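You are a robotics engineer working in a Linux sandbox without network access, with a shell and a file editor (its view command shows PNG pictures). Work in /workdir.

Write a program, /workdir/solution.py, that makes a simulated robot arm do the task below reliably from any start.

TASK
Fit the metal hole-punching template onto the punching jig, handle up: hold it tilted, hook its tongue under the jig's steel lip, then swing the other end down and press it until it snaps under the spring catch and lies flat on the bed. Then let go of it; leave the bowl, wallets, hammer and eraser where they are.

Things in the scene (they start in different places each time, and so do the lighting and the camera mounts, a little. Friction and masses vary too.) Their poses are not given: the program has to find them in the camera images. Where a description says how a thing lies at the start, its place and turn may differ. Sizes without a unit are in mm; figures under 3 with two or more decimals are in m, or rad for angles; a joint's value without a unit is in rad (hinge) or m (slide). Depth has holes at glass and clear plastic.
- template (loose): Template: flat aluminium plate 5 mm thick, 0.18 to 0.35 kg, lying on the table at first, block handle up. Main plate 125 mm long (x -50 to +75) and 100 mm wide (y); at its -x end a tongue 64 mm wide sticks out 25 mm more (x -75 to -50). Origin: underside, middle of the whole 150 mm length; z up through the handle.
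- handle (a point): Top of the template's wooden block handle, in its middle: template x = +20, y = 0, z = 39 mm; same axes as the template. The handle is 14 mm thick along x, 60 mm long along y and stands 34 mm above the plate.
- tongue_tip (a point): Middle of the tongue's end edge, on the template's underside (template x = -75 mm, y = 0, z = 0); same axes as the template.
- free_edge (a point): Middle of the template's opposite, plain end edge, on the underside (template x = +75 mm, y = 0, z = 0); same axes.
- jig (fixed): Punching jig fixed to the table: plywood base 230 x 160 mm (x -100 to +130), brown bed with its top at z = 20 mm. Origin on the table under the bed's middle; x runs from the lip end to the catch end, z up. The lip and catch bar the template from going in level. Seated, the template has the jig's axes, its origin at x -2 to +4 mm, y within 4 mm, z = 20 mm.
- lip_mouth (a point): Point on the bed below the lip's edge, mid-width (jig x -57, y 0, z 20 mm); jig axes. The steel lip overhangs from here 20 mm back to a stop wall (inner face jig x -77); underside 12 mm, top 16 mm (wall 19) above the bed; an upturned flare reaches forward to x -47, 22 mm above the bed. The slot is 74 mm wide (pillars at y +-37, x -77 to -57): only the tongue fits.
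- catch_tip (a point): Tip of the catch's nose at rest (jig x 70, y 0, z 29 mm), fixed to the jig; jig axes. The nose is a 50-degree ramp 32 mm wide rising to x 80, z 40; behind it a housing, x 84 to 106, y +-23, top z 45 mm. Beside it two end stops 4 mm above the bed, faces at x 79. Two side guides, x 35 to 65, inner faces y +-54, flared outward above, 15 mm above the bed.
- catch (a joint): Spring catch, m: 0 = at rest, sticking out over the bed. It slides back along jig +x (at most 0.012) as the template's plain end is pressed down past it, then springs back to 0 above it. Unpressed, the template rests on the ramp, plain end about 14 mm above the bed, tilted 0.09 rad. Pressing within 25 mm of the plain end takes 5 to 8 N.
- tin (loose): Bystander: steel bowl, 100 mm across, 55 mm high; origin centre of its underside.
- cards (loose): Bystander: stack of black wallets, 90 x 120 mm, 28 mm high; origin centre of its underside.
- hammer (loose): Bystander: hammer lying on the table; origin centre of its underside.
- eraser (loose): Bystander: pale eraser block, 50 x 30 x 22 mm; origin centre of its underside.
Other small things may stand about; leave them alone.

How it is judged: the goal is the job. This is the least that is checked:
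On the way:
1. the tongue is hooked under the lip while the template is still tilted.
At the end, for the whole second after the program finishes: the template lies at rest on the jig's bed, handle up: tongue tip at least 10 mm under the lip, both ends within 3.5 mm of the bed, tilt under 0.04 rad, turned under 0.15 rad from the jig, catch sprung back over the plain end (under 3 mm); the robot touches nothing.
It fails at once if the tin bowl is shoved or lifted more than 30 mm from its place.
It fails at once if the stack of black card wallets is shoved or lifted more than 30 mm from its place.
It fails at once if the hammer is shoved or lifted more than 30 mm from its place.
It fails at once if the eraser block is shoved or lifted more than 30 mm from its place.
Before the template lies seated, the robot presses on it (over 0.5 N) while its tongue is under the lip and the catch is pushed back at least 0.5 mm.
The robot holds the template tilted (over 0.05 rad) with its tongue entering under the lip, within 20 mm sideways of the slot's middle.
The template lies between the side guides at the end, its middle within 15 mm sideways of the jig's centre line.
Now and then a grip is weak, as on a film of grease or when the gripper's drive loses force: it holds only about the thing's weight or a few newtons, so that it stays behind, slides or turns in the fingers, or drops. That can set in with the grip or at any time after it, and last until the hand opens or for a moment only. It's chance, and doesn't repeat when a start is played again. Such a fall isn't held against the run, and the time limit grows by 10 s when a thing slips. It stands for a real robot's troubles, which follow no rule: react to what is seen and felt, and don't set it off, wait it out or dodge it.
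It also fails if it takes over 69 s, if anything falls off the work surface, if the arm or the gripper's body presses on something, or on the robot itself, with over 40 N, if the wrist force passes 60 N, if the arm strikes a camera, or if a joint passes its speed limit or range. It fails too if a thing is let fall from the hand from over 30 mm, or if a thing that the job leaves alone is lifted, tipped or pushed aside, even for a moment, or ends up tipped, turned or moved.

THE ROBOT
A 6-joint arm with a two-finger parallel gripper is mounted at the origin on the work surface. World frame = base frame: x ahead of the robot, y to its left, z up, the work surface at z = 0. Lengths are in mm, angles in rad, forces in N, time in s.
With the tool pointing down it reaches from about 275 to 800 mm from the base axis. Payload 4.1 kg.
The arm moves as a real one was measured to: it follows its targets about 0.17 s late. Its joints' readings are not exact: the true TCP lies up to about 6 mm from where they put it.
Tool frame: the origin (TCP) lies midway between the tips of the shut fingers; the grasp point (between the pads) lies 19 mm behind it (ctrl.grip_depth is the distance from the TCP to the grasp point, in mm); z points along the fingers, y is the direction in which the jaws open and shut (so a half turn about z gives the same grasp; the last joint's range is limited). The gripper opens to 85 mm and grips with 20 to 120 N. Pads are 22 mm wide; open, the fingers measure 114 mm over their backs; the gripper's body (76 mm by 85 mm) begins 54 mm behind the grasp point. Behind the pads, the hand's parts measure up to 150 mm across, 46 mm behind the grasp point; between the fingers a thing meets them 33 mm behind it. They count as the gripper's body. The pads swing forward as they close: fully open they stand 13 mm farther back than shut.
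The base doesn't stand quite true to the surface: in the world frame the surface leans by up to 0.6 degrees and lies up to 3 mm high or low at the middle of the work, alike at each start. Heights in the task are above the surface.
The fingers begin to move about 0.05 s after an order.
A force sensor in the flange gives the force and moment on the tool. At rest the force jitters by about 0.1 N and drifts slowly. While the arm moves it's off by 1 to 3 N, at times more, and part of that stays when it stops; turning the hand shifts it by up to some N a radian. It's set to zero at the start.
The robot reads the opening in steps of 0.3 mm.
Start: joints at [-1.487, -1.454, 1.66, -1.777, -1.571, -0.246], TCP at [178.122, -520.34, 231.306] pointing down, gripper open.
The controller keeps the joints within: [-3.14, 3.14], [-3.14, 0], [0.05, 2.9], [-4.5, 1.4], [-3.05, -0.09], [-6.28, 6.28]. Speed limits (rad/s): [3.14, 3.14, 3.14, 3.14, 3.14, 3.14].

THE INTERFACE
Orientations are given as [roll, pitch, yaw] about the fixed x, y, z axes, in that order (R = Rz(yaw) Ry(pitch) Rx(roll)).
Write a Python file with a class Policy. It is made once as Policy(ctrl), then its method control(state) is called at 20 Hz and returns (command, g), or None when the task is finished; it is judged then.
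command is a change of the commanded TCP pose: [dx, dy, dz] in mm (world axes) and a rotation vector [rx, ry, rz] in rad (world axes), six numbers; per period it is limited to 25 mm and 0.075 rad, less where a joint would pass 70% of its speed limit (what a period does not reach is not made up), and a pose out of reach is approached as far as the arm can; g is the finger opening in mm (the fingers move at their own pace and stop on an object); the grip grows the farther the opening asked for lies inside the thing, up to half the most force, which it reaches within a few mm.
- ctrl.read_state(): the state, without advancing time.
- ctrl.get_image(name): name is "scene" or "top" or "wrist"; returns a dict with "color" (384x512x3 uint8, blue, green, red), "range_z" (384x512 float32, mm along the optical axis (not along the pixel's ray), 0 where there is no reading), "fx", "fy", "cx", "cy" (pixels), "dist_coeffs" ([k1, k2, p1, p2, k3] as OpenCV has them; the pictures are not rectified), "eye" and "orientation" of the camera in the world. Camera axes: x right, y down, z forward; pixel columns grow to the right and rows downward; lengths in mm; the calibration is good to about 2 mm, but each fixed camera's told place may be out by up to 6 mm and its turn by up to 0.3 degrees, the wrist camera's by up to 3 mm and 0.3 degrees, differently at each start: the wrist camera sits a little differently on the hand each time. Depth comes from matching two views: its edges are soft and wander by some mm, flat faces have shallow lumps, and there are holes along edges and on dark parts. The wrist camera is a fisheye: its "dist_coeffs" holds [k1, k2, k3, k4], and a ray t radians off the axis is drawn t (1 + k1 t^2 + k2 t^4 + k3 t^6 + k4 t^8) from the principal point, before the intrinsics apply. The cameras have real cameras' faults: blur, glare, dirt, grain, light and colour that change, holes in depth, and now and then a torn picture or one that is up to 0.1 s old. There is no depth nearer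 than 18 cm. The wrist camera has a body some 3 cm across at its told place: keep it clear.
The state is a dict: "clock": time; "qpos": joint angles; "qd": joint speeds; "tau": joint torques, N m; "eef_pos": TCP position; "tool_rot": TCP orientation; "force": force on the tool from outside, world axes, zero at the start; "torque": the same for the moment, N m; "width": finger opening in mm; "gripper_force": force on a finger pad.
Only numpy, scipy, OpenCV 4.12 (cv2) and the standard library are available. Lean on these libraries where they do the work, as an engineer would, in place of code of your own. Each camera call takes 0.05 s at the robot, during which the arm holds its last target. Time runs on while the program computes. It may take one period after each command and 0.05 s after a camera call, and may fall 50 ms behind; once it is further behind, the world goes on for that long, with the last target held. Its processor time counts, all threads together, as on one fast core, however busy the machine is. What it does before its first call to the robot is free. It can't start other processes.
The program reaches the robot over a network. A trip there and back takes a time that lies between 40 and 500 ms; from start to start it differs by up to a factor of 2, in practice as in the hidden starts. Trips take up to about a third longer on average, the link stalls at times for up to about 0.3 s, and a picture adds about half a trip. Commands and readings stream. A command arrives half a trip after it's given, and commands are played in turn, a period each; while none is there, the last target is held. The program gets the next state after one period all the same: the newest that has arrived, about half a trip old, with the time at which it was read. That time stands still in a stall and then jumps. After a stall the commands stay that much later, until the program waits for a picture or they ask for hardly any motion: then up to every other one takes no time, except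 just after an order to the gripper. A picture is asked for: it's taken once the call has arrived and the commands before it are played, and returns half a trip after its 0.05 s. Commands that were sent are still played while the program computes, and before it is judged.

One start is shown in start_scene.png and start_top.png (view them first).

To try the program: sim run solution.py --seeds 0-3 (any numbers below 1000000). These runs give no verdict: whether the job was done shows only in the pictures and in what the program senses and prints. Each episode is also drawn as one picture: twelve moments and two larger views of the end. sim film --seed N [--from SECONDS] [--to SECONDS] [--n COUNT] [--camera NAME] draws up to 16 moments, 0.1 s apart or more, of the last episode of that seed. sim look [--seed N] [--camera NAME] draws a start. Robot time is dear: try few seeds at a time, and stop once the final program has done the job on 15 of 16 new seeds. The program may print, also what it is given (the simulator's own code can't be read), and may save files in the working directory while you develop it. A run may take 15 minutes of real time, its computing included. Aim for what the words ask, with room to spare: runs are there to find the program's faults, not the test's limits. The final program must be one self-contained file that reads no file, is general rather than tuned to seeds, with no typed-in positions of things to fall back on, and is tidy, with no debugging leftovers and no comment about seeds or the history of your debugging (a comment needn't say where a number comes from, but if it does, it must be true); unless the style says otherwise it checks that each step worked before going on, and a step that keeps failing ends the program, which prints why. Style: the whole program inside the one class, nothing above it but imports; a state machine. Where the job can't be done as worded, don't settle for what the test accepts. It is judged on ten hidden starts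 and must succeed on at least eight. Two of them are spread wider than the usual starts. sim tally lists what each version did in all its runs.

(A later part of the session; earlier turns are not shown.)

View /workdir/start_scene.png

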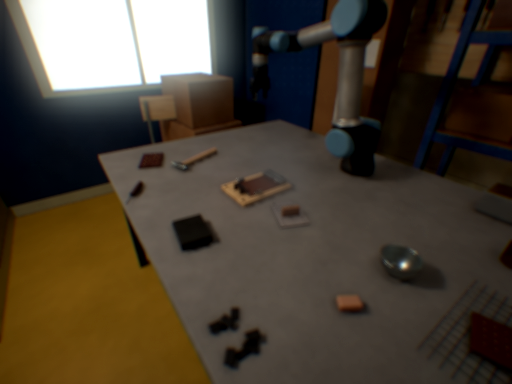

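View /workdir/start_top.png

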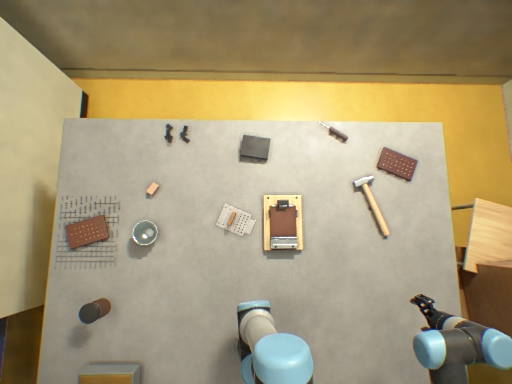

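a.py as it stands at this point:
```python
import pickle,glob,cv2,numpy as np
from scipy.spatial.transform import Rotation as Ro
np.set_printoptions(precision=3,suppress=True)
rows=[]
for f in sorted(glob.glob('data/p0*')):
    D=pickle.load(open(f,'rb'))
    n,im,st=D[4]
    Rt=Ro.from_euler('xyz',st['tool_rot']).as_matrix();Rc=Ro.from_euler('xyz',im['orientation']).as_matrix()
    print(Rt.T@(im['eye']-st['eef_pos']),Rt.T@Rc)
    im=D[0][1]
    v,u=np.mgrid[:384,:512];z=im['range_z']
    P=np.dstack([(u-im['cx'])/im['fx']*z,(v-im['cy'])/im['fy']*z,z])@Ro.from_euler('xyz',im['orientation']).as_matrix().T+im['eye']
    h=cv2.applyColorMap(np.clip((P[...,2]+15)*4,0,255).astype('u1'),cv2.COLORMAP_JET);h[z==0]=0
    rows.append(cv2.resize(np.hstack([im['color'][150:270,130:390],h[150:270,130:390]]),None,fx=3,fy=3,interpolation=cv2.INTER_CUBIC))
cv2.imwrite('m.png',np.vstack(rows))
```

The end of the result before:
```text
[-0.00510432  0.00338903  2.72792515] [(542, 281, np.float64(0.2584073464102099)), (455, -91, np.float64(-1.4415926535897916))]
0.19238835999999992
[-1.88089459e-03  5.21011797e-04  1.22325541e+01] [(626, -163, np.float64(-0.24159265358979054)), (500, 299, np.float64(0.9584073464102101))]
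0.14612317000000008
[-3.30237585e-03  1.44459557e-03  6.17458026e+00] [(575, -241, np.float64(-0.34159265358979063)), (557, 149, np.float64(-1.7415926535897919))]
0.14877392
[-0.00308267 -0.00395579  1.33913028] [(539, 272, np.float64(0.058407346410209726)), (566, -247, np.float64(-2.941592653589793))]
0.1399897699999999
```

```bash
cd /workdir; sim run probe.py --seeds 0,2,8; cat > a.py <<'E'
import pickle,glob,cv2,numpy as np
rows=[]
for f in sorted(glob.glob('data/p1*')):
    D,J,T=pickle.load(open(f,'rb'))
    rows.append(np.vstack([D[i][1]['color'] for i in (3,4,6,7)]))
cv2.imwrite('m.png',np.hstack(rows))
E
python3 a.py
```

View /workdir/m.png

```text
seed 0: ran (21.72 s, 0.15 s of it while the program computed)
  peaks (forces smoothed over 0.04 s; joint_speed as a share of its limit): {'wrist_N': 1.45, 'joint_speed': 0.42}
  printed:
    [-3.30237585e-03  1.44459557e-03  6.17458026e+00] [(575, -241, np.float64(-0.34159265358979063)), (557, 149, np.float64(-1.7415926535897919))]
    4.15 [-0.05 -0.09  0.01] [-8.71 -2.01 -0.06] 84.86399999999999
    5.26 [-0.03 -0.01  0.32] [-8.39 -3.27  0.52] 84.86399999999999
    9.89 [-0.01  0.    0.  ] [  3.77 -13.85  -0.2 ] 84.86399999999999
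    11.03 [ 0.04  0.   -0.27] [  4.55 -12.77  -1.19] 84.86399999999999
    13.68 [ 0.01  0.1  -0.01] [ -7.8  -12.59  -0.37] 84.86399999999999
    14.82 [-0.02  0.01  0.23] [ -7.86 -12.91  -0.4 ] 84.86399999999999
    17.47 [ 0.02 -0.05  0.01] [-6.95 -3.25 -0.57] 84.86399999999999
    20.14 [-0.05 -0.02  0.  ] [ 3.88 -2.14  0.06] 84.86399999999999
seed 2: ran (21.67 s, 0.16 s of it while the program computed)
  peaks (forces smoothed over 0.04 s; joint_speed as a share of its limit): {'wrist_N': 1.44, 'joint_speed': 0.42}
  printed:
    [-1.88089459e-03  5.21011797e-04  1.22325541e+01] [(626, -163, np.float64(-0.24159265358979054)), (500, 299, np.float64(0.9584073464102101))]
    4.68 [-0.03 -0.06 -0.  ] [0.75 0.87 0.79] 84.86399999999999
    5.76 [-0.01 -0.01  0.2 ] [0.38 0.75 0.77] 84.86399999999999
    10.34 [-0.01  0.01 -0.  ] [-3.86  0.07 -0.34] 84.86399999999999
    11.43 [ 0.03  0.01 -0.21] [-4.09 -0.09  0.19] 84.86399999999999
    13.78 [-0.02  0.11 -0.02] [-1.66  3.11 -0.45] 84.86399999999999
    14.85 [-0.02  0.01  0.19] [-2.84  2.1  -0.34] 84.86399999999999
    17.49 [ 0.03 -0.04  0.01] [ 0.24  1.08 -0.68] 84.86399999999999
    20.14 [-0.09 -0.04 -0.01] [-1.07 -1.31 -0.6 ] 84.86399999999999
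seed 8: ran (21.52 s, 0.13 s of it while the program computed)
  peaks (forces smoothed over 0.04 s; joint_speed as a share of its limit): {'wrist_N': 2.56, 'joint_speed': 0.44}
  printed:
    [-4.63689628e-03 -1.38057727e-03  8.03254389e+00] [(452, -190, np.float64(0.15840734641020981)), (566, 170, np.float64(1.3584073464102104))]
    4.23 [-0.44 -0.88  0.09] [ 5.59  0.3  -0.34] 84.86399999999999
    5.38 [-0.03 -0.01  0.37] [ 5.8  -0.7  -0.14] 84.86399999999999
    10.03 [-0.02  0.01 -0.01] [ 1.1  11.17  0.28] 84.86399999999999
    11.02 [ 0.33  0.03 -2.82] [ 1.49 12.54  0.56] 84.86399999999999
    13.34 [ 0.16  0.38 -0.01] [ 8.51 10.2  -0.55] 84.86399999999999
    14.5 [-0.02  0.02  0.29] [ 8.9  10.1  -0.06] 84.86399999999999
    17.19 [ 0.03 -0.02 -0.  ] [8.14 1.63 0.05] 84.86399999999999
    19.9 [-0.07 -0.09 -0.01] [-1.31  1.19 -0.13] 84.86399999999999
seed 0 drawn, picture: /workdir/pics/film_7_0.png
seed 2 drawn, picture: /workdir/pics/film_7_2.png
seed 8 drawn, picture: /workdir/pics/film_7_8.png
3 run
```

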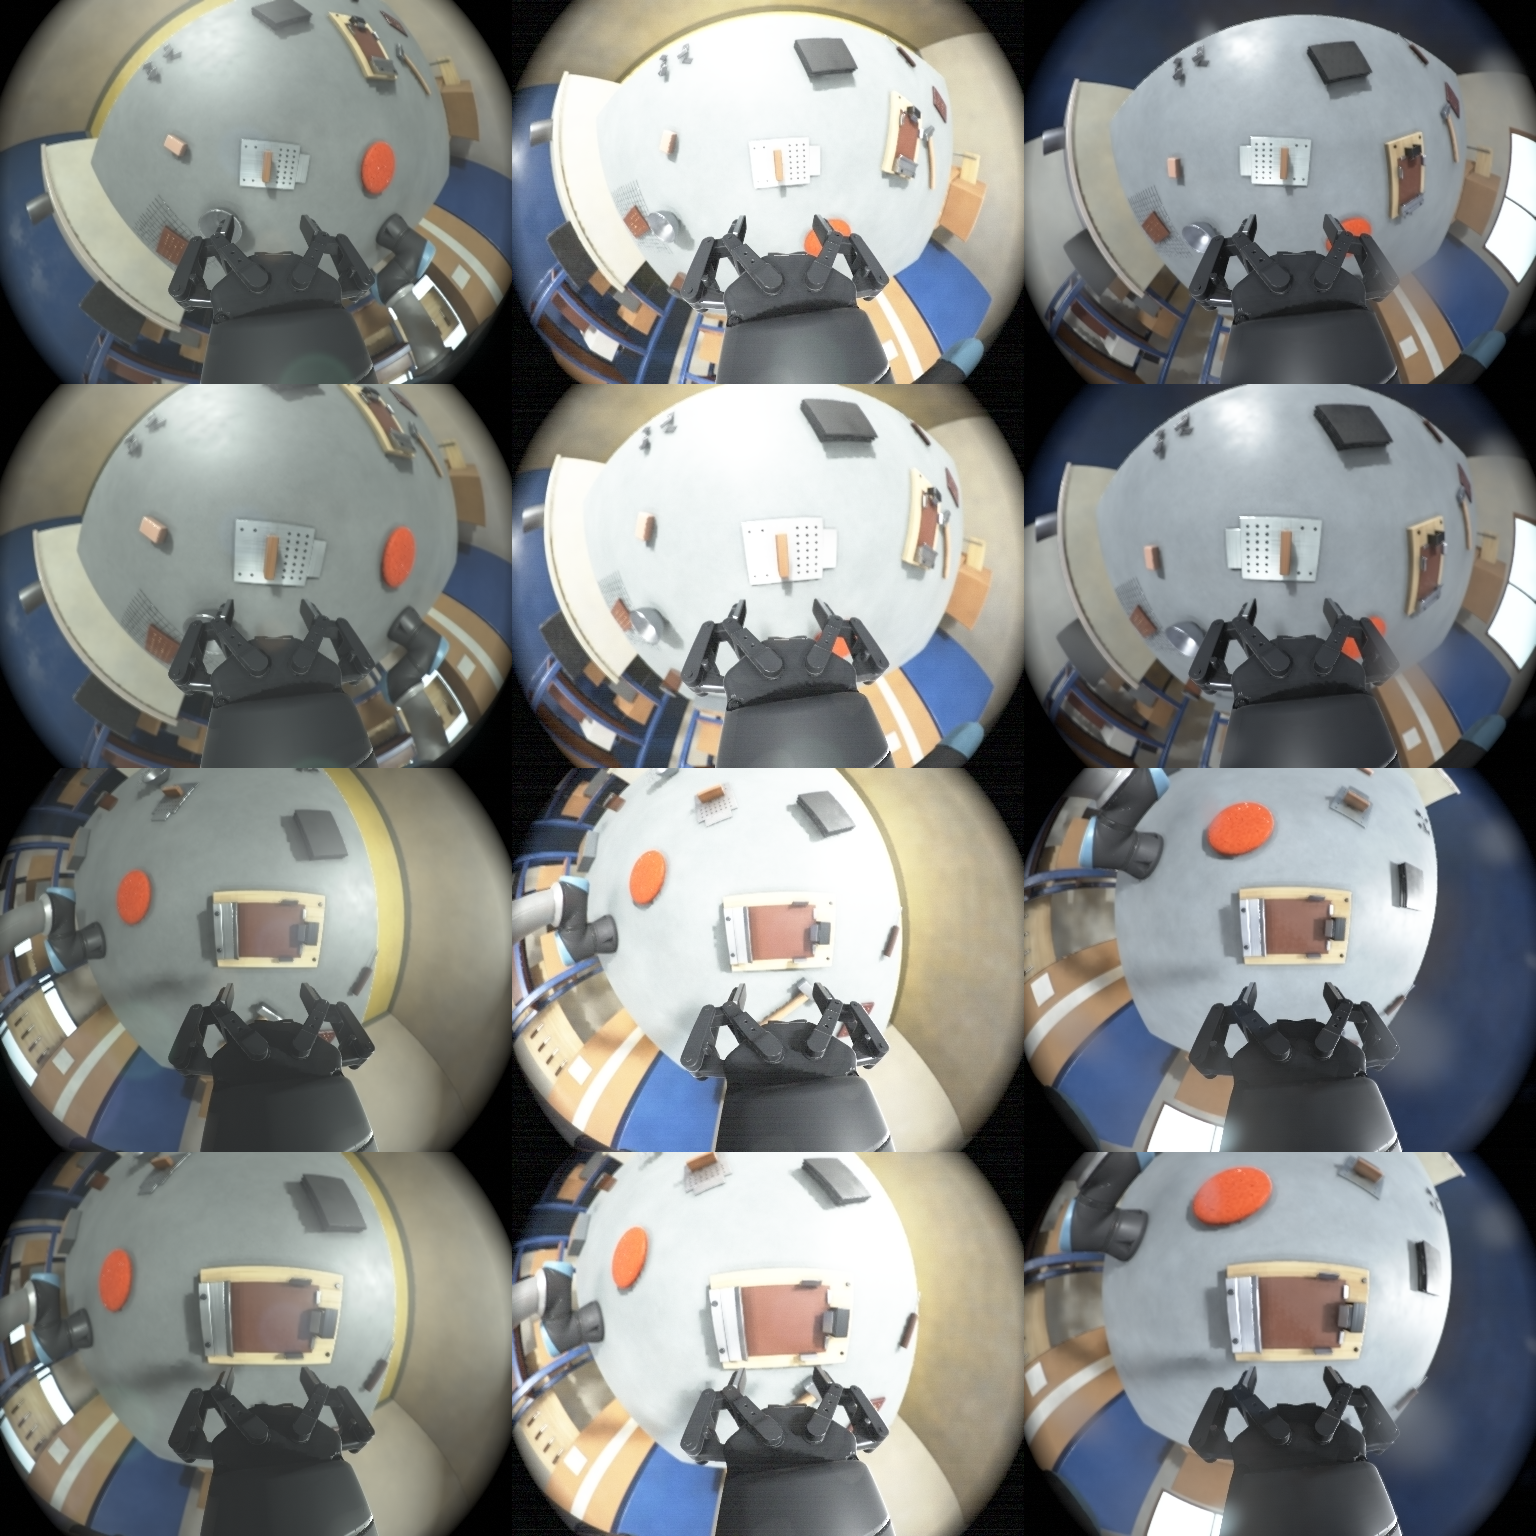

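```bash
cd /workdir; cat > u.py <<'E'
import pickle,glob,cv2,numpy as np
from scipy.spatial.transform import Rotation as Ro
np.set_printoptions(precision=2,suppress=True,linewidth=160)
def K(im): return np.array([[im['fx'],0,im['cx']],[0,im['fy'],im['cy']],[0,0,1]])
def Rm(e): return Ro.from_euler('xyz',e).as_matrix()
def proj(im,P):
    p=(P-im['eye'])@Rm(im['orientation']);r=np.hypot(p[...,0],p[...,1])+1e-9;t=np.arctan2(r,p[...,2]);k=im['dist_coeffs']
    d=t*(1+k[0]*t**2+k[1]*t**4)/r
    return np.stack([p[...,0]*d*im['fx']+im['cx'],p[...,1]*d*im['fy']+im['cy']],-1)
def cloud(im):
    v,u=np.mgrid[:384,:512];n=cv2.fisheye.undistortPoints(np.dstack([u,v]).astype('f8').reshape(-1,1,2),K(im),im['dist_coeffs']).reshape(384,512,2)
    z=im['range_z'];P=np.dstack([n*z[...,None],z])@Rm(im['orientation']).T+im['eye'];P[z==0]=np.nan;return P
def ortho(im,o,z,rx,ry,s,src=None):
    x,y=np.meshgrid(np.arange(-rx,rx,s),np.arange(-ry,ry,s))
    P=np.dstack([x,y,x*0+z])@Rm([0,0,o[2]]).T+[o[0],o[1],0]
    return cv2.remap(im['color'] if src is None else src,proj(im,P).astype('f4'),None,cv2.INTER_CUBIC if src is None else 0)
def plane(P,o):
    Q=P[np.hypot(P[...,0]-o[0],P[...,1]-o[1])<260];A=np.c_[Q[:,:2]-o[:2],np.ones(len(Q))];k=abs(Q[:,2]-np.percentile(Q[:,2],30))<5
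    for _ in range(4):
        c=np.linalg.lstsq(A[k],Q[k,2],rcond=None)[0];k=abs(A@c-Q[:,2])<2.5
    return c,np.std((A@c-Q[:,2])[k])
E
cat > a.py <<'E'
from u import *
rT=[];rJ=[]
for f in sorted(glob.glob('data/p1*')):
    D,J,T=pickle.load(open(f,'rb'))
    for i in range(3,10):
        im=D[i][1];o=np.array(T if i<6 else J);P=cloud(im);c,s=plane(P,o);print(i,c*[1000,1000,1],s)
        h=cv2.applyColorMap(np.clip(np.nan_to_num(P[...,2]-c[2]+5)*5,0,255).astype('u1'),cv2.COLORMAP_JET);h[im['range_z']==0]=0
        if i==4: rT.append(np.hstack([ortho(im,o,c[2]+5,110,70,.3),ortho(im,o,c[2]+5,110,70,.3,h)]))
        if i==7: rJ.append(np.hstack([ortho(im,o,c[2]+20,150,100,.4),ortho(im,o,c[2]+20,150,100,.4,h)]))
cv2.imwrite('m.png',np.vstack(rT));cv2.imwrite('m2.png',np.vstack(rJ))
E
python3 a.py
```

View /workdir/m.png

View /workdir/m2.png

```text
3 [0.83 0.64 8.19] 0.9560692325130625
4 [0.74 0.5  7.64] 0.7448339474042901
5 [6.5  2.61 7.4 ] 0.7561138835186387
6 [ 4.92 -5.84  8.07] 0.9609038095333636
7 [ 4.91 -6.1   7.61] 0.7873252335536473
8 [ 1.02 -6.14  7.72] 0.7735439799664694
9 [ 1.01 -1.35  7.82] 0.7823317143364359
3 [2.13 4.25 7.61] 0.9556605523632729
4 [1.95 4.25 7.41] 0.7510320641527348
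5 [ 5.72 -5.07  7.3 ] 0.7419607271173062
6 [-2.68 -5.55  7.71] 0.9644625998798341
7 [-2.9  -5.88  7.59] 0.7799063513652457
8 [1.48 0.   7.73] 0.7891487622785031
9 [ 7.48 -3.58  7.85] 0.7768335211769065
3 [ 1.2  -2.29  7.2 ] 0.9609262494294526
4 [ 1.29 -2.43  7.11] 0.7453290935277301
5 [6.17 2.18 7.03] 0.7487206112500733
6 [ 4.62 -6.57  6.79] 0.96276688098144
7 [ 4.7  -6.18  6.76] 0.7903330803208031
8 [-0.28 -8.38  6.77] 0.783772417691955
9 [-0.77 -3.02  6.97] 0.772127706833014
```

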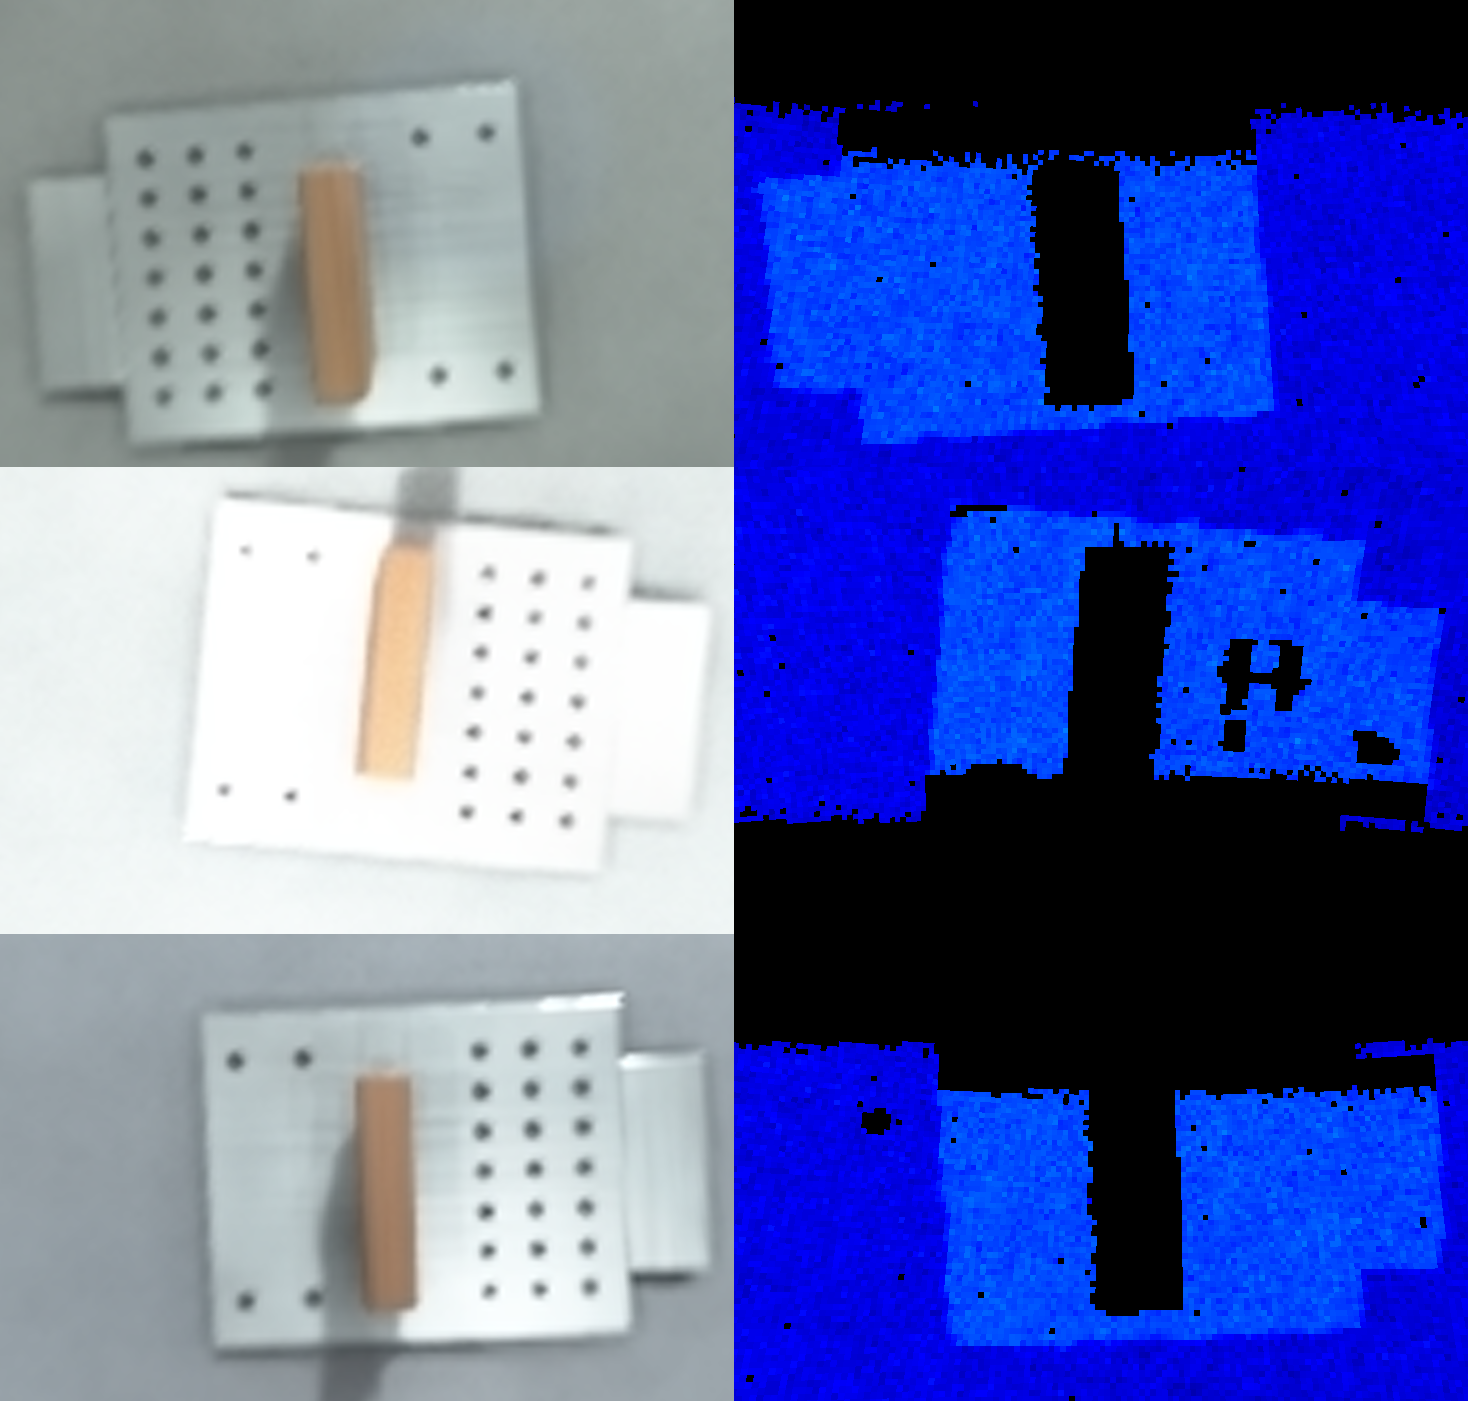

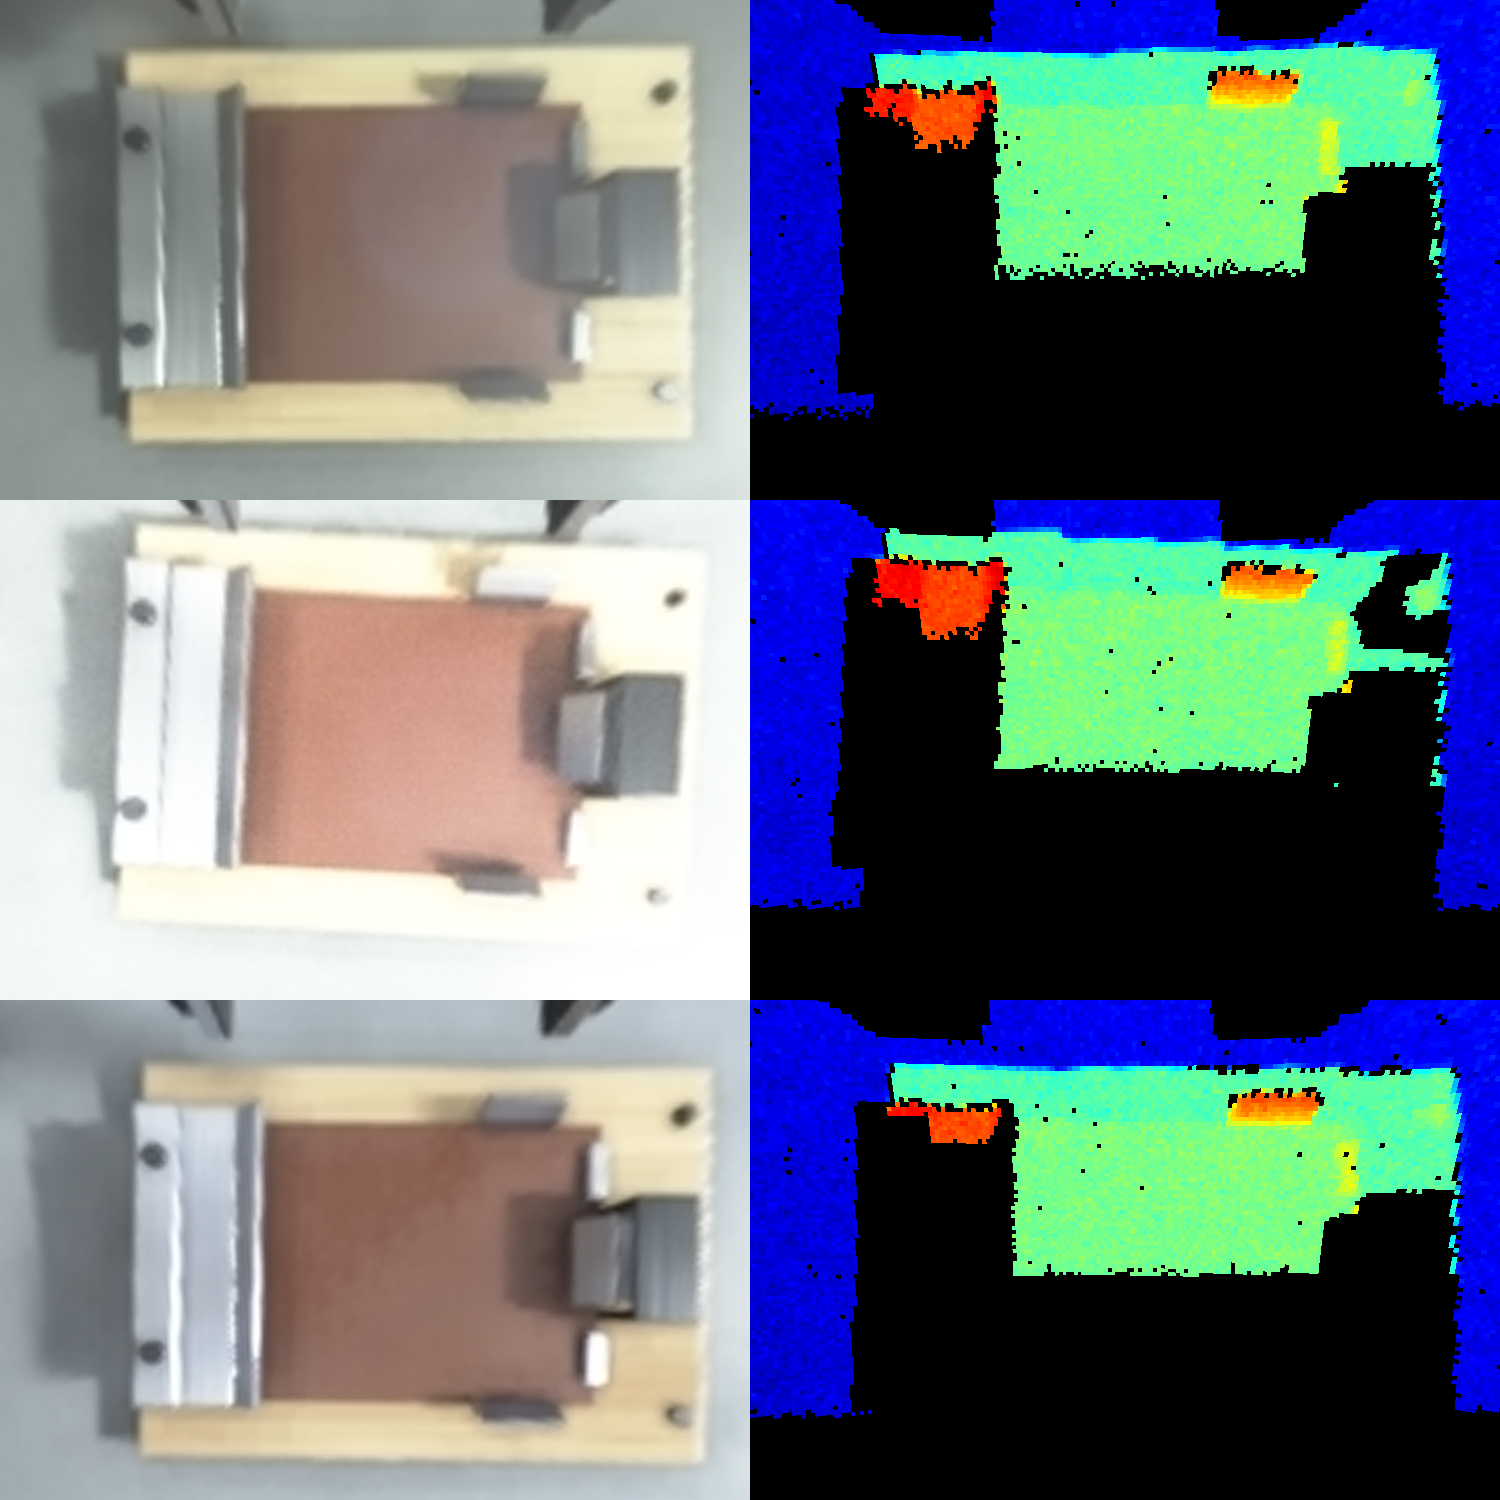

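```bash
cd /workdir; cat > a.py <<'E'
from u import *
from scipy.optimize import least_squares
import time
B=np.array([(-100,130,-80,80,18),(-77,79,-55,55,20),(-92,-77,-54,54,39),(-77,-52,-54,54,36),(-52,-47,-54,54,41),(84,106,-23,23,45),(74,84,-16,16,38),(35,65,54,60,33),(35,65,-60,-54,33)],float)
TB=np.array([(-50,75,-50,50,5),(-75,0,-32,32,5),(13,27,-30,30,39)],float)
def sdf(p,B):
    d=p[:,2].copy()
    for x0,x1,y0,y1,t in B:
        q=np.stack([np.maximum(x0-p[:,0],p[:,0]-x1),np.maximum(y0-p[:,1],p[:,1]-y1),p[:,2]-t])
        d=np.minimum(d,q.max(0))
    return d
acc=[]
for f in sorted(glob.glob('data/p1*')):
    D,J,T=pickle.load(open(f,'rb'))
    for i in (6,7,8,9):
        im=D[i][1];o=np.array(J);P=cloud(im);c,s=plane(P,o)
        x0=np.array([o[0],o[1],c[2],0,0,o[2]])
        L=lambda x,Q:(Q-x[:3])@Rm(x[3:])
        Q=P[np.isfinite(P[...,0])];l=L(x0,Q);Q=Q[(abs(l[:,0]-15)<135)&(abs(l[:,1])<100)&(l[:,2]<60)]
        t=time.time();r=least_squares(lambda x:sdf(L(x,Q),B),x0,loss='soft_l1',f_scale=2,x_scale=[1,1,1,.01,.01,.01],ftol=1e-4)
        print(i,r.x[:3],r.x[3:]*1000,len(Q),r.nfev,round(time.time()-t,2),np.mean(abs(r.fun)<2).round(3))
        if i==6: acc.append(L(r.x,Q))
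    for i in (3,4,5):
        im=D[i][1];o=np.array(T);P=cloud(im);c,s=plane(P,o);rs=[]
        for a in (o[2],o[2]+np.pi):
            x0=np.array([o[0]-20*np.cos(a),o[1]-20*np.sin(a),c[2],0,0,a])
            Q=P[np.hypot(P[...,0]-o[0],P[...,1]-o[1])<115]
            rs.append(least_squares(lambda x:sdf(L(x,Q),TB),x0,loss='soft_l1',f_scale=2,x_scale=[1,1,1,.01,.01,.01],ftol=1e-5))
        r=min(rs,key=lambda r:r.cost);print(' T',i,r.x[:3],r.x[3:]*1000,[round(q.cost) for q in rs],r.nfev)
        if i<5:
            g=ortho(im,r.x[[0,1,5]],r.x[2]+5,80,55,.25)[...,0].astype('f4');g=cv2.GaussianBlur(g,(0,0),10)-cv2.GaussianBlur(g,(0,0),5)
            H=[(x,y) for x in(-38,-23,-8,45,65) for y in (-36,36)];out=[]
            for x,y in H:
                u,v=int((x+80)*4),int((y+55)*4);w=g[v-14:v+15,u-14:u+15];a,b=np.unravel_index(w.argmax(),w.shape);out.append(((b-14)/4,(a-14)/4))
            print(np.array(out).T)
A=np.vstack(acc);from scipy.interpolate import griddata
x,y=np.meshgrid(np.arange(-120,150,.2),np.arange(-100,100,.2));h=griddata(A[:,:2],A[:,2],(x,y),'nearest')
I=cv2.applyColorMap(np.clip(h*5+10,0,255).astype('u1'),cv2.COLORMAP_JET);I[::100]=0;I[:,::100]=0;cv2.imwrite('m.png',I)
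for x in range(-104,134,2): 
    k=(abs(A[:,0]-x)<1)&(abs(A[:,1])<14);print(x,np.median(A[k,2]).round(1) if k.any() else None,end='; ')
E
python3 a.py; for s in $(seq 10 33); do sim look --seed $s --camera top >/dev/null; done;  python3 -c "
import cv2,numpy as np,glob,os
F=sorted(glob.glob('pics/look*'),key=os.path.getmtime)[-24:]
I=[cv2.resize(cv2.imread(f)[110:300,110:410],None,fx=1.3,fy=1.3) for f in F]
cv2.imwrite('m2.png',np.vstack([np.hstack(I[i*4:i*4+4]) for i in range(6)]))"
```

View /workdir/m.png

View /workdir/m2.png

```text
6 [ 623.87 -164.78    8.05] [  -3.96   -7.12 -255.52] 10124 10 0.09 0.933
7 [ 623.54 -165.78    7.51] [  -6.86   -7.5  -250.37] 5754 12 0.05 0.963
8 [ 621.81 -163.71    7.64] [  -5.99   -2.11 -242.41] 6654 10 0.03 0.975
9 [ 623.48 -160.36    7.72] [   0.65   -1.99 -242.93] 5665 9 0.03 0.962
 T 3 [476.68 282.72   8.13] [ -0.91  -0.51 882.24] [3423, 8193] 15
[[0.75 0.5  0.5  0.5  0.5  0.75 0.   0.75 0.25 0.25]
 [1.   0.5  1.   0.75 1.25 0.5  1.   0.5  1.   0.75]]
 T 4 [475.51 283.63   7.64] [ -0.51  -0.65 889.02] [1932, 4446] 19
[[ 0.75  1.25  0.75  1.25  0.5   1.25  0.25  1.    0.25  0.75]
 [-0.25 -0.75 -0.25 -1.   -0.5  -1.   -1.   -1.5  -1.   -1.5 ]]
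 T 5 [481.56 282.64   7.29] [ -2.94  -5.97 872.57] [1959, 3440] 16
6 [ 571.34 -247.37    7.95] [  -7.26    0.66 -290.04] 9761 10 0.05 0.932
7 [ 570.48 -248.89    7.73] [  -7.71    0.36 -263.25] 5338 17 0.06 0.959
8 [ 570.28 -245.79    7.76] [   0.25   -0.03 -285.92] 6369 10 0.04 0.979
9 [ 571.87 -241.16    7.91] [  -0.22   -8.85 -335.72] 5040 10 0.03 0.968
 T 3 [549.71 125.16   7.53] [  -1.45   -4.51 1504.07] [7739, 3235] 13
[[-0.75  0.25 -0.75  0.   -0.75  0.25 -0.5   0.   -0.75  0.25]
 [ 0.75  0.75  0.75  0.75  0.5   0.25 -0.25  0.25 -0.5  -0.75]]
 T 4 [548.27 124.7    7.35] [  -1.9    -4.13 1482.19] [3422, 1917] 10
[[ 0.5  -0.25  0.5   0.    0.5  -0.25  0.5  -0.25  0.5   0.  ]
 [-1.5  -1.75 -1.5  -1.75 -1.5  -1.25 -1.   -0.75 -0.75 -0.5 ]]
 T 5 [553.75 125.75   7.5 ] [  -5.51    4.8  1493.26] [3531, 1752] 14
6 [ 455.88 -184.56    6.95] [ -6.95  -4.67 174.67] 9984 10 0.05 0.935
7 [ 455.93 -185.57    6.9 ] [ -6.22  -4.7  180.63] 5665 13 0.05 0.963
8 [ 454.74 -183.89    6.76] [ -8.38   3.49 163.13] 6370 26 0.1 0.975
9 [ 457.7  -182.77    7.02] [ -1.08   0.78 176.56] 5686 10 0.03 0.961
 T 3 [569.6  196.11   7.24] [   1.96   -0.69 4446.54] [8399, 3489] 13
[[-0.25 -1.25 -0.5  -1.    0.   -1.   -0.25 -1.    0.   -1.25]
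 [-0.25 -0.25 -0.25  0.    0.25  0.5   0.75  1.    1.25  1.25]]
 T 4 [568.79 196.73   7.12] [   2.59   -1.69 4454.78] [6880, 1900] 19
[[-0.5  -1.   -0.5  -0.75 -0.5  -0.75 -0.5  -0.75 -0.5  -0.5 ]
 [ 1.25  1.25  1.25  1.5   1.5   1.5   1.75  1.75  1.75  1.75]]
 T 5 [572.33 194.69   7.23] [   4.67    4.32 4465.84] [3781, 1957] 9
-104 None; -102 None; -100 None; -98 None; -96 None; -94 38.4; -92 38.8; -90 39.2; -88 38.9; -86 39.1; -84 38.8; -82 39.1; -80 38.9; -78 38.5; -76 36.8; -74 35.9; -72 35.7; -70 35.6; -68 35.8; -66 36.0; -64 35.9; -62 36.0; -60 35.9; -58 35.7; -56 35.9; -54 36.9; -52 38.6; -50 40.0; -48 36.4; -46 20.1; -44 20.0; -42 20.0; -40 20.1; -38 20.2; -36 20.3; -34 20.2; -32 20.1; -30 20.1; -28 20.5; -26 19.9; -24 20.1; -22 19.8; -20 19.9; -18 19.9; -16 20.0; -14 20.1; -12 20.1; -10 19.9; -8 20.2; -6 19.9; -4 20.3; -2 20.1; 0 20.2; 2 19.9; 4 19.7; 6 19.9; 8 19.9; 10 20.3; 12 19.8; 14 19.7; 16 19.9; 18 19.7; 20 20.4; 22 20.0; 24 19.8; 26 20.0; 28 20.0; 30 19.9; 32 19.8; 34 19.9; 36 19.7; 38 19.5; 40 19.9; 42 19.5; 44 20.0; 46 19.6; 48 19.7; 50 19.5; 52 20.0; 54 19.7; 56 20.0; 58 19.7; 60 20.1; 62 19.8; 64 19.8; 66 19.7; 68 19.8; 70 20.3; 72 28.0; 74 33.4; 76 36.3; 78 38.0; 80 39.3; 82 39.2; 84 41.9; 86 44.6; 88 44.5; 90 44.7; 92 44.8; 94 45.1; 96 44.6; 98 44.6; 100 44.8; 102 44.6; 104 44.3; 106 43.2; 108 38.7; 110 34.1; 112 30.7; 114 30.5; 116 27.2; 118 None; 120 21.3; 122 18.6; 124 17.8; 126 17.0; 128 16.0; 130 15.1; 132 9.9;
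```

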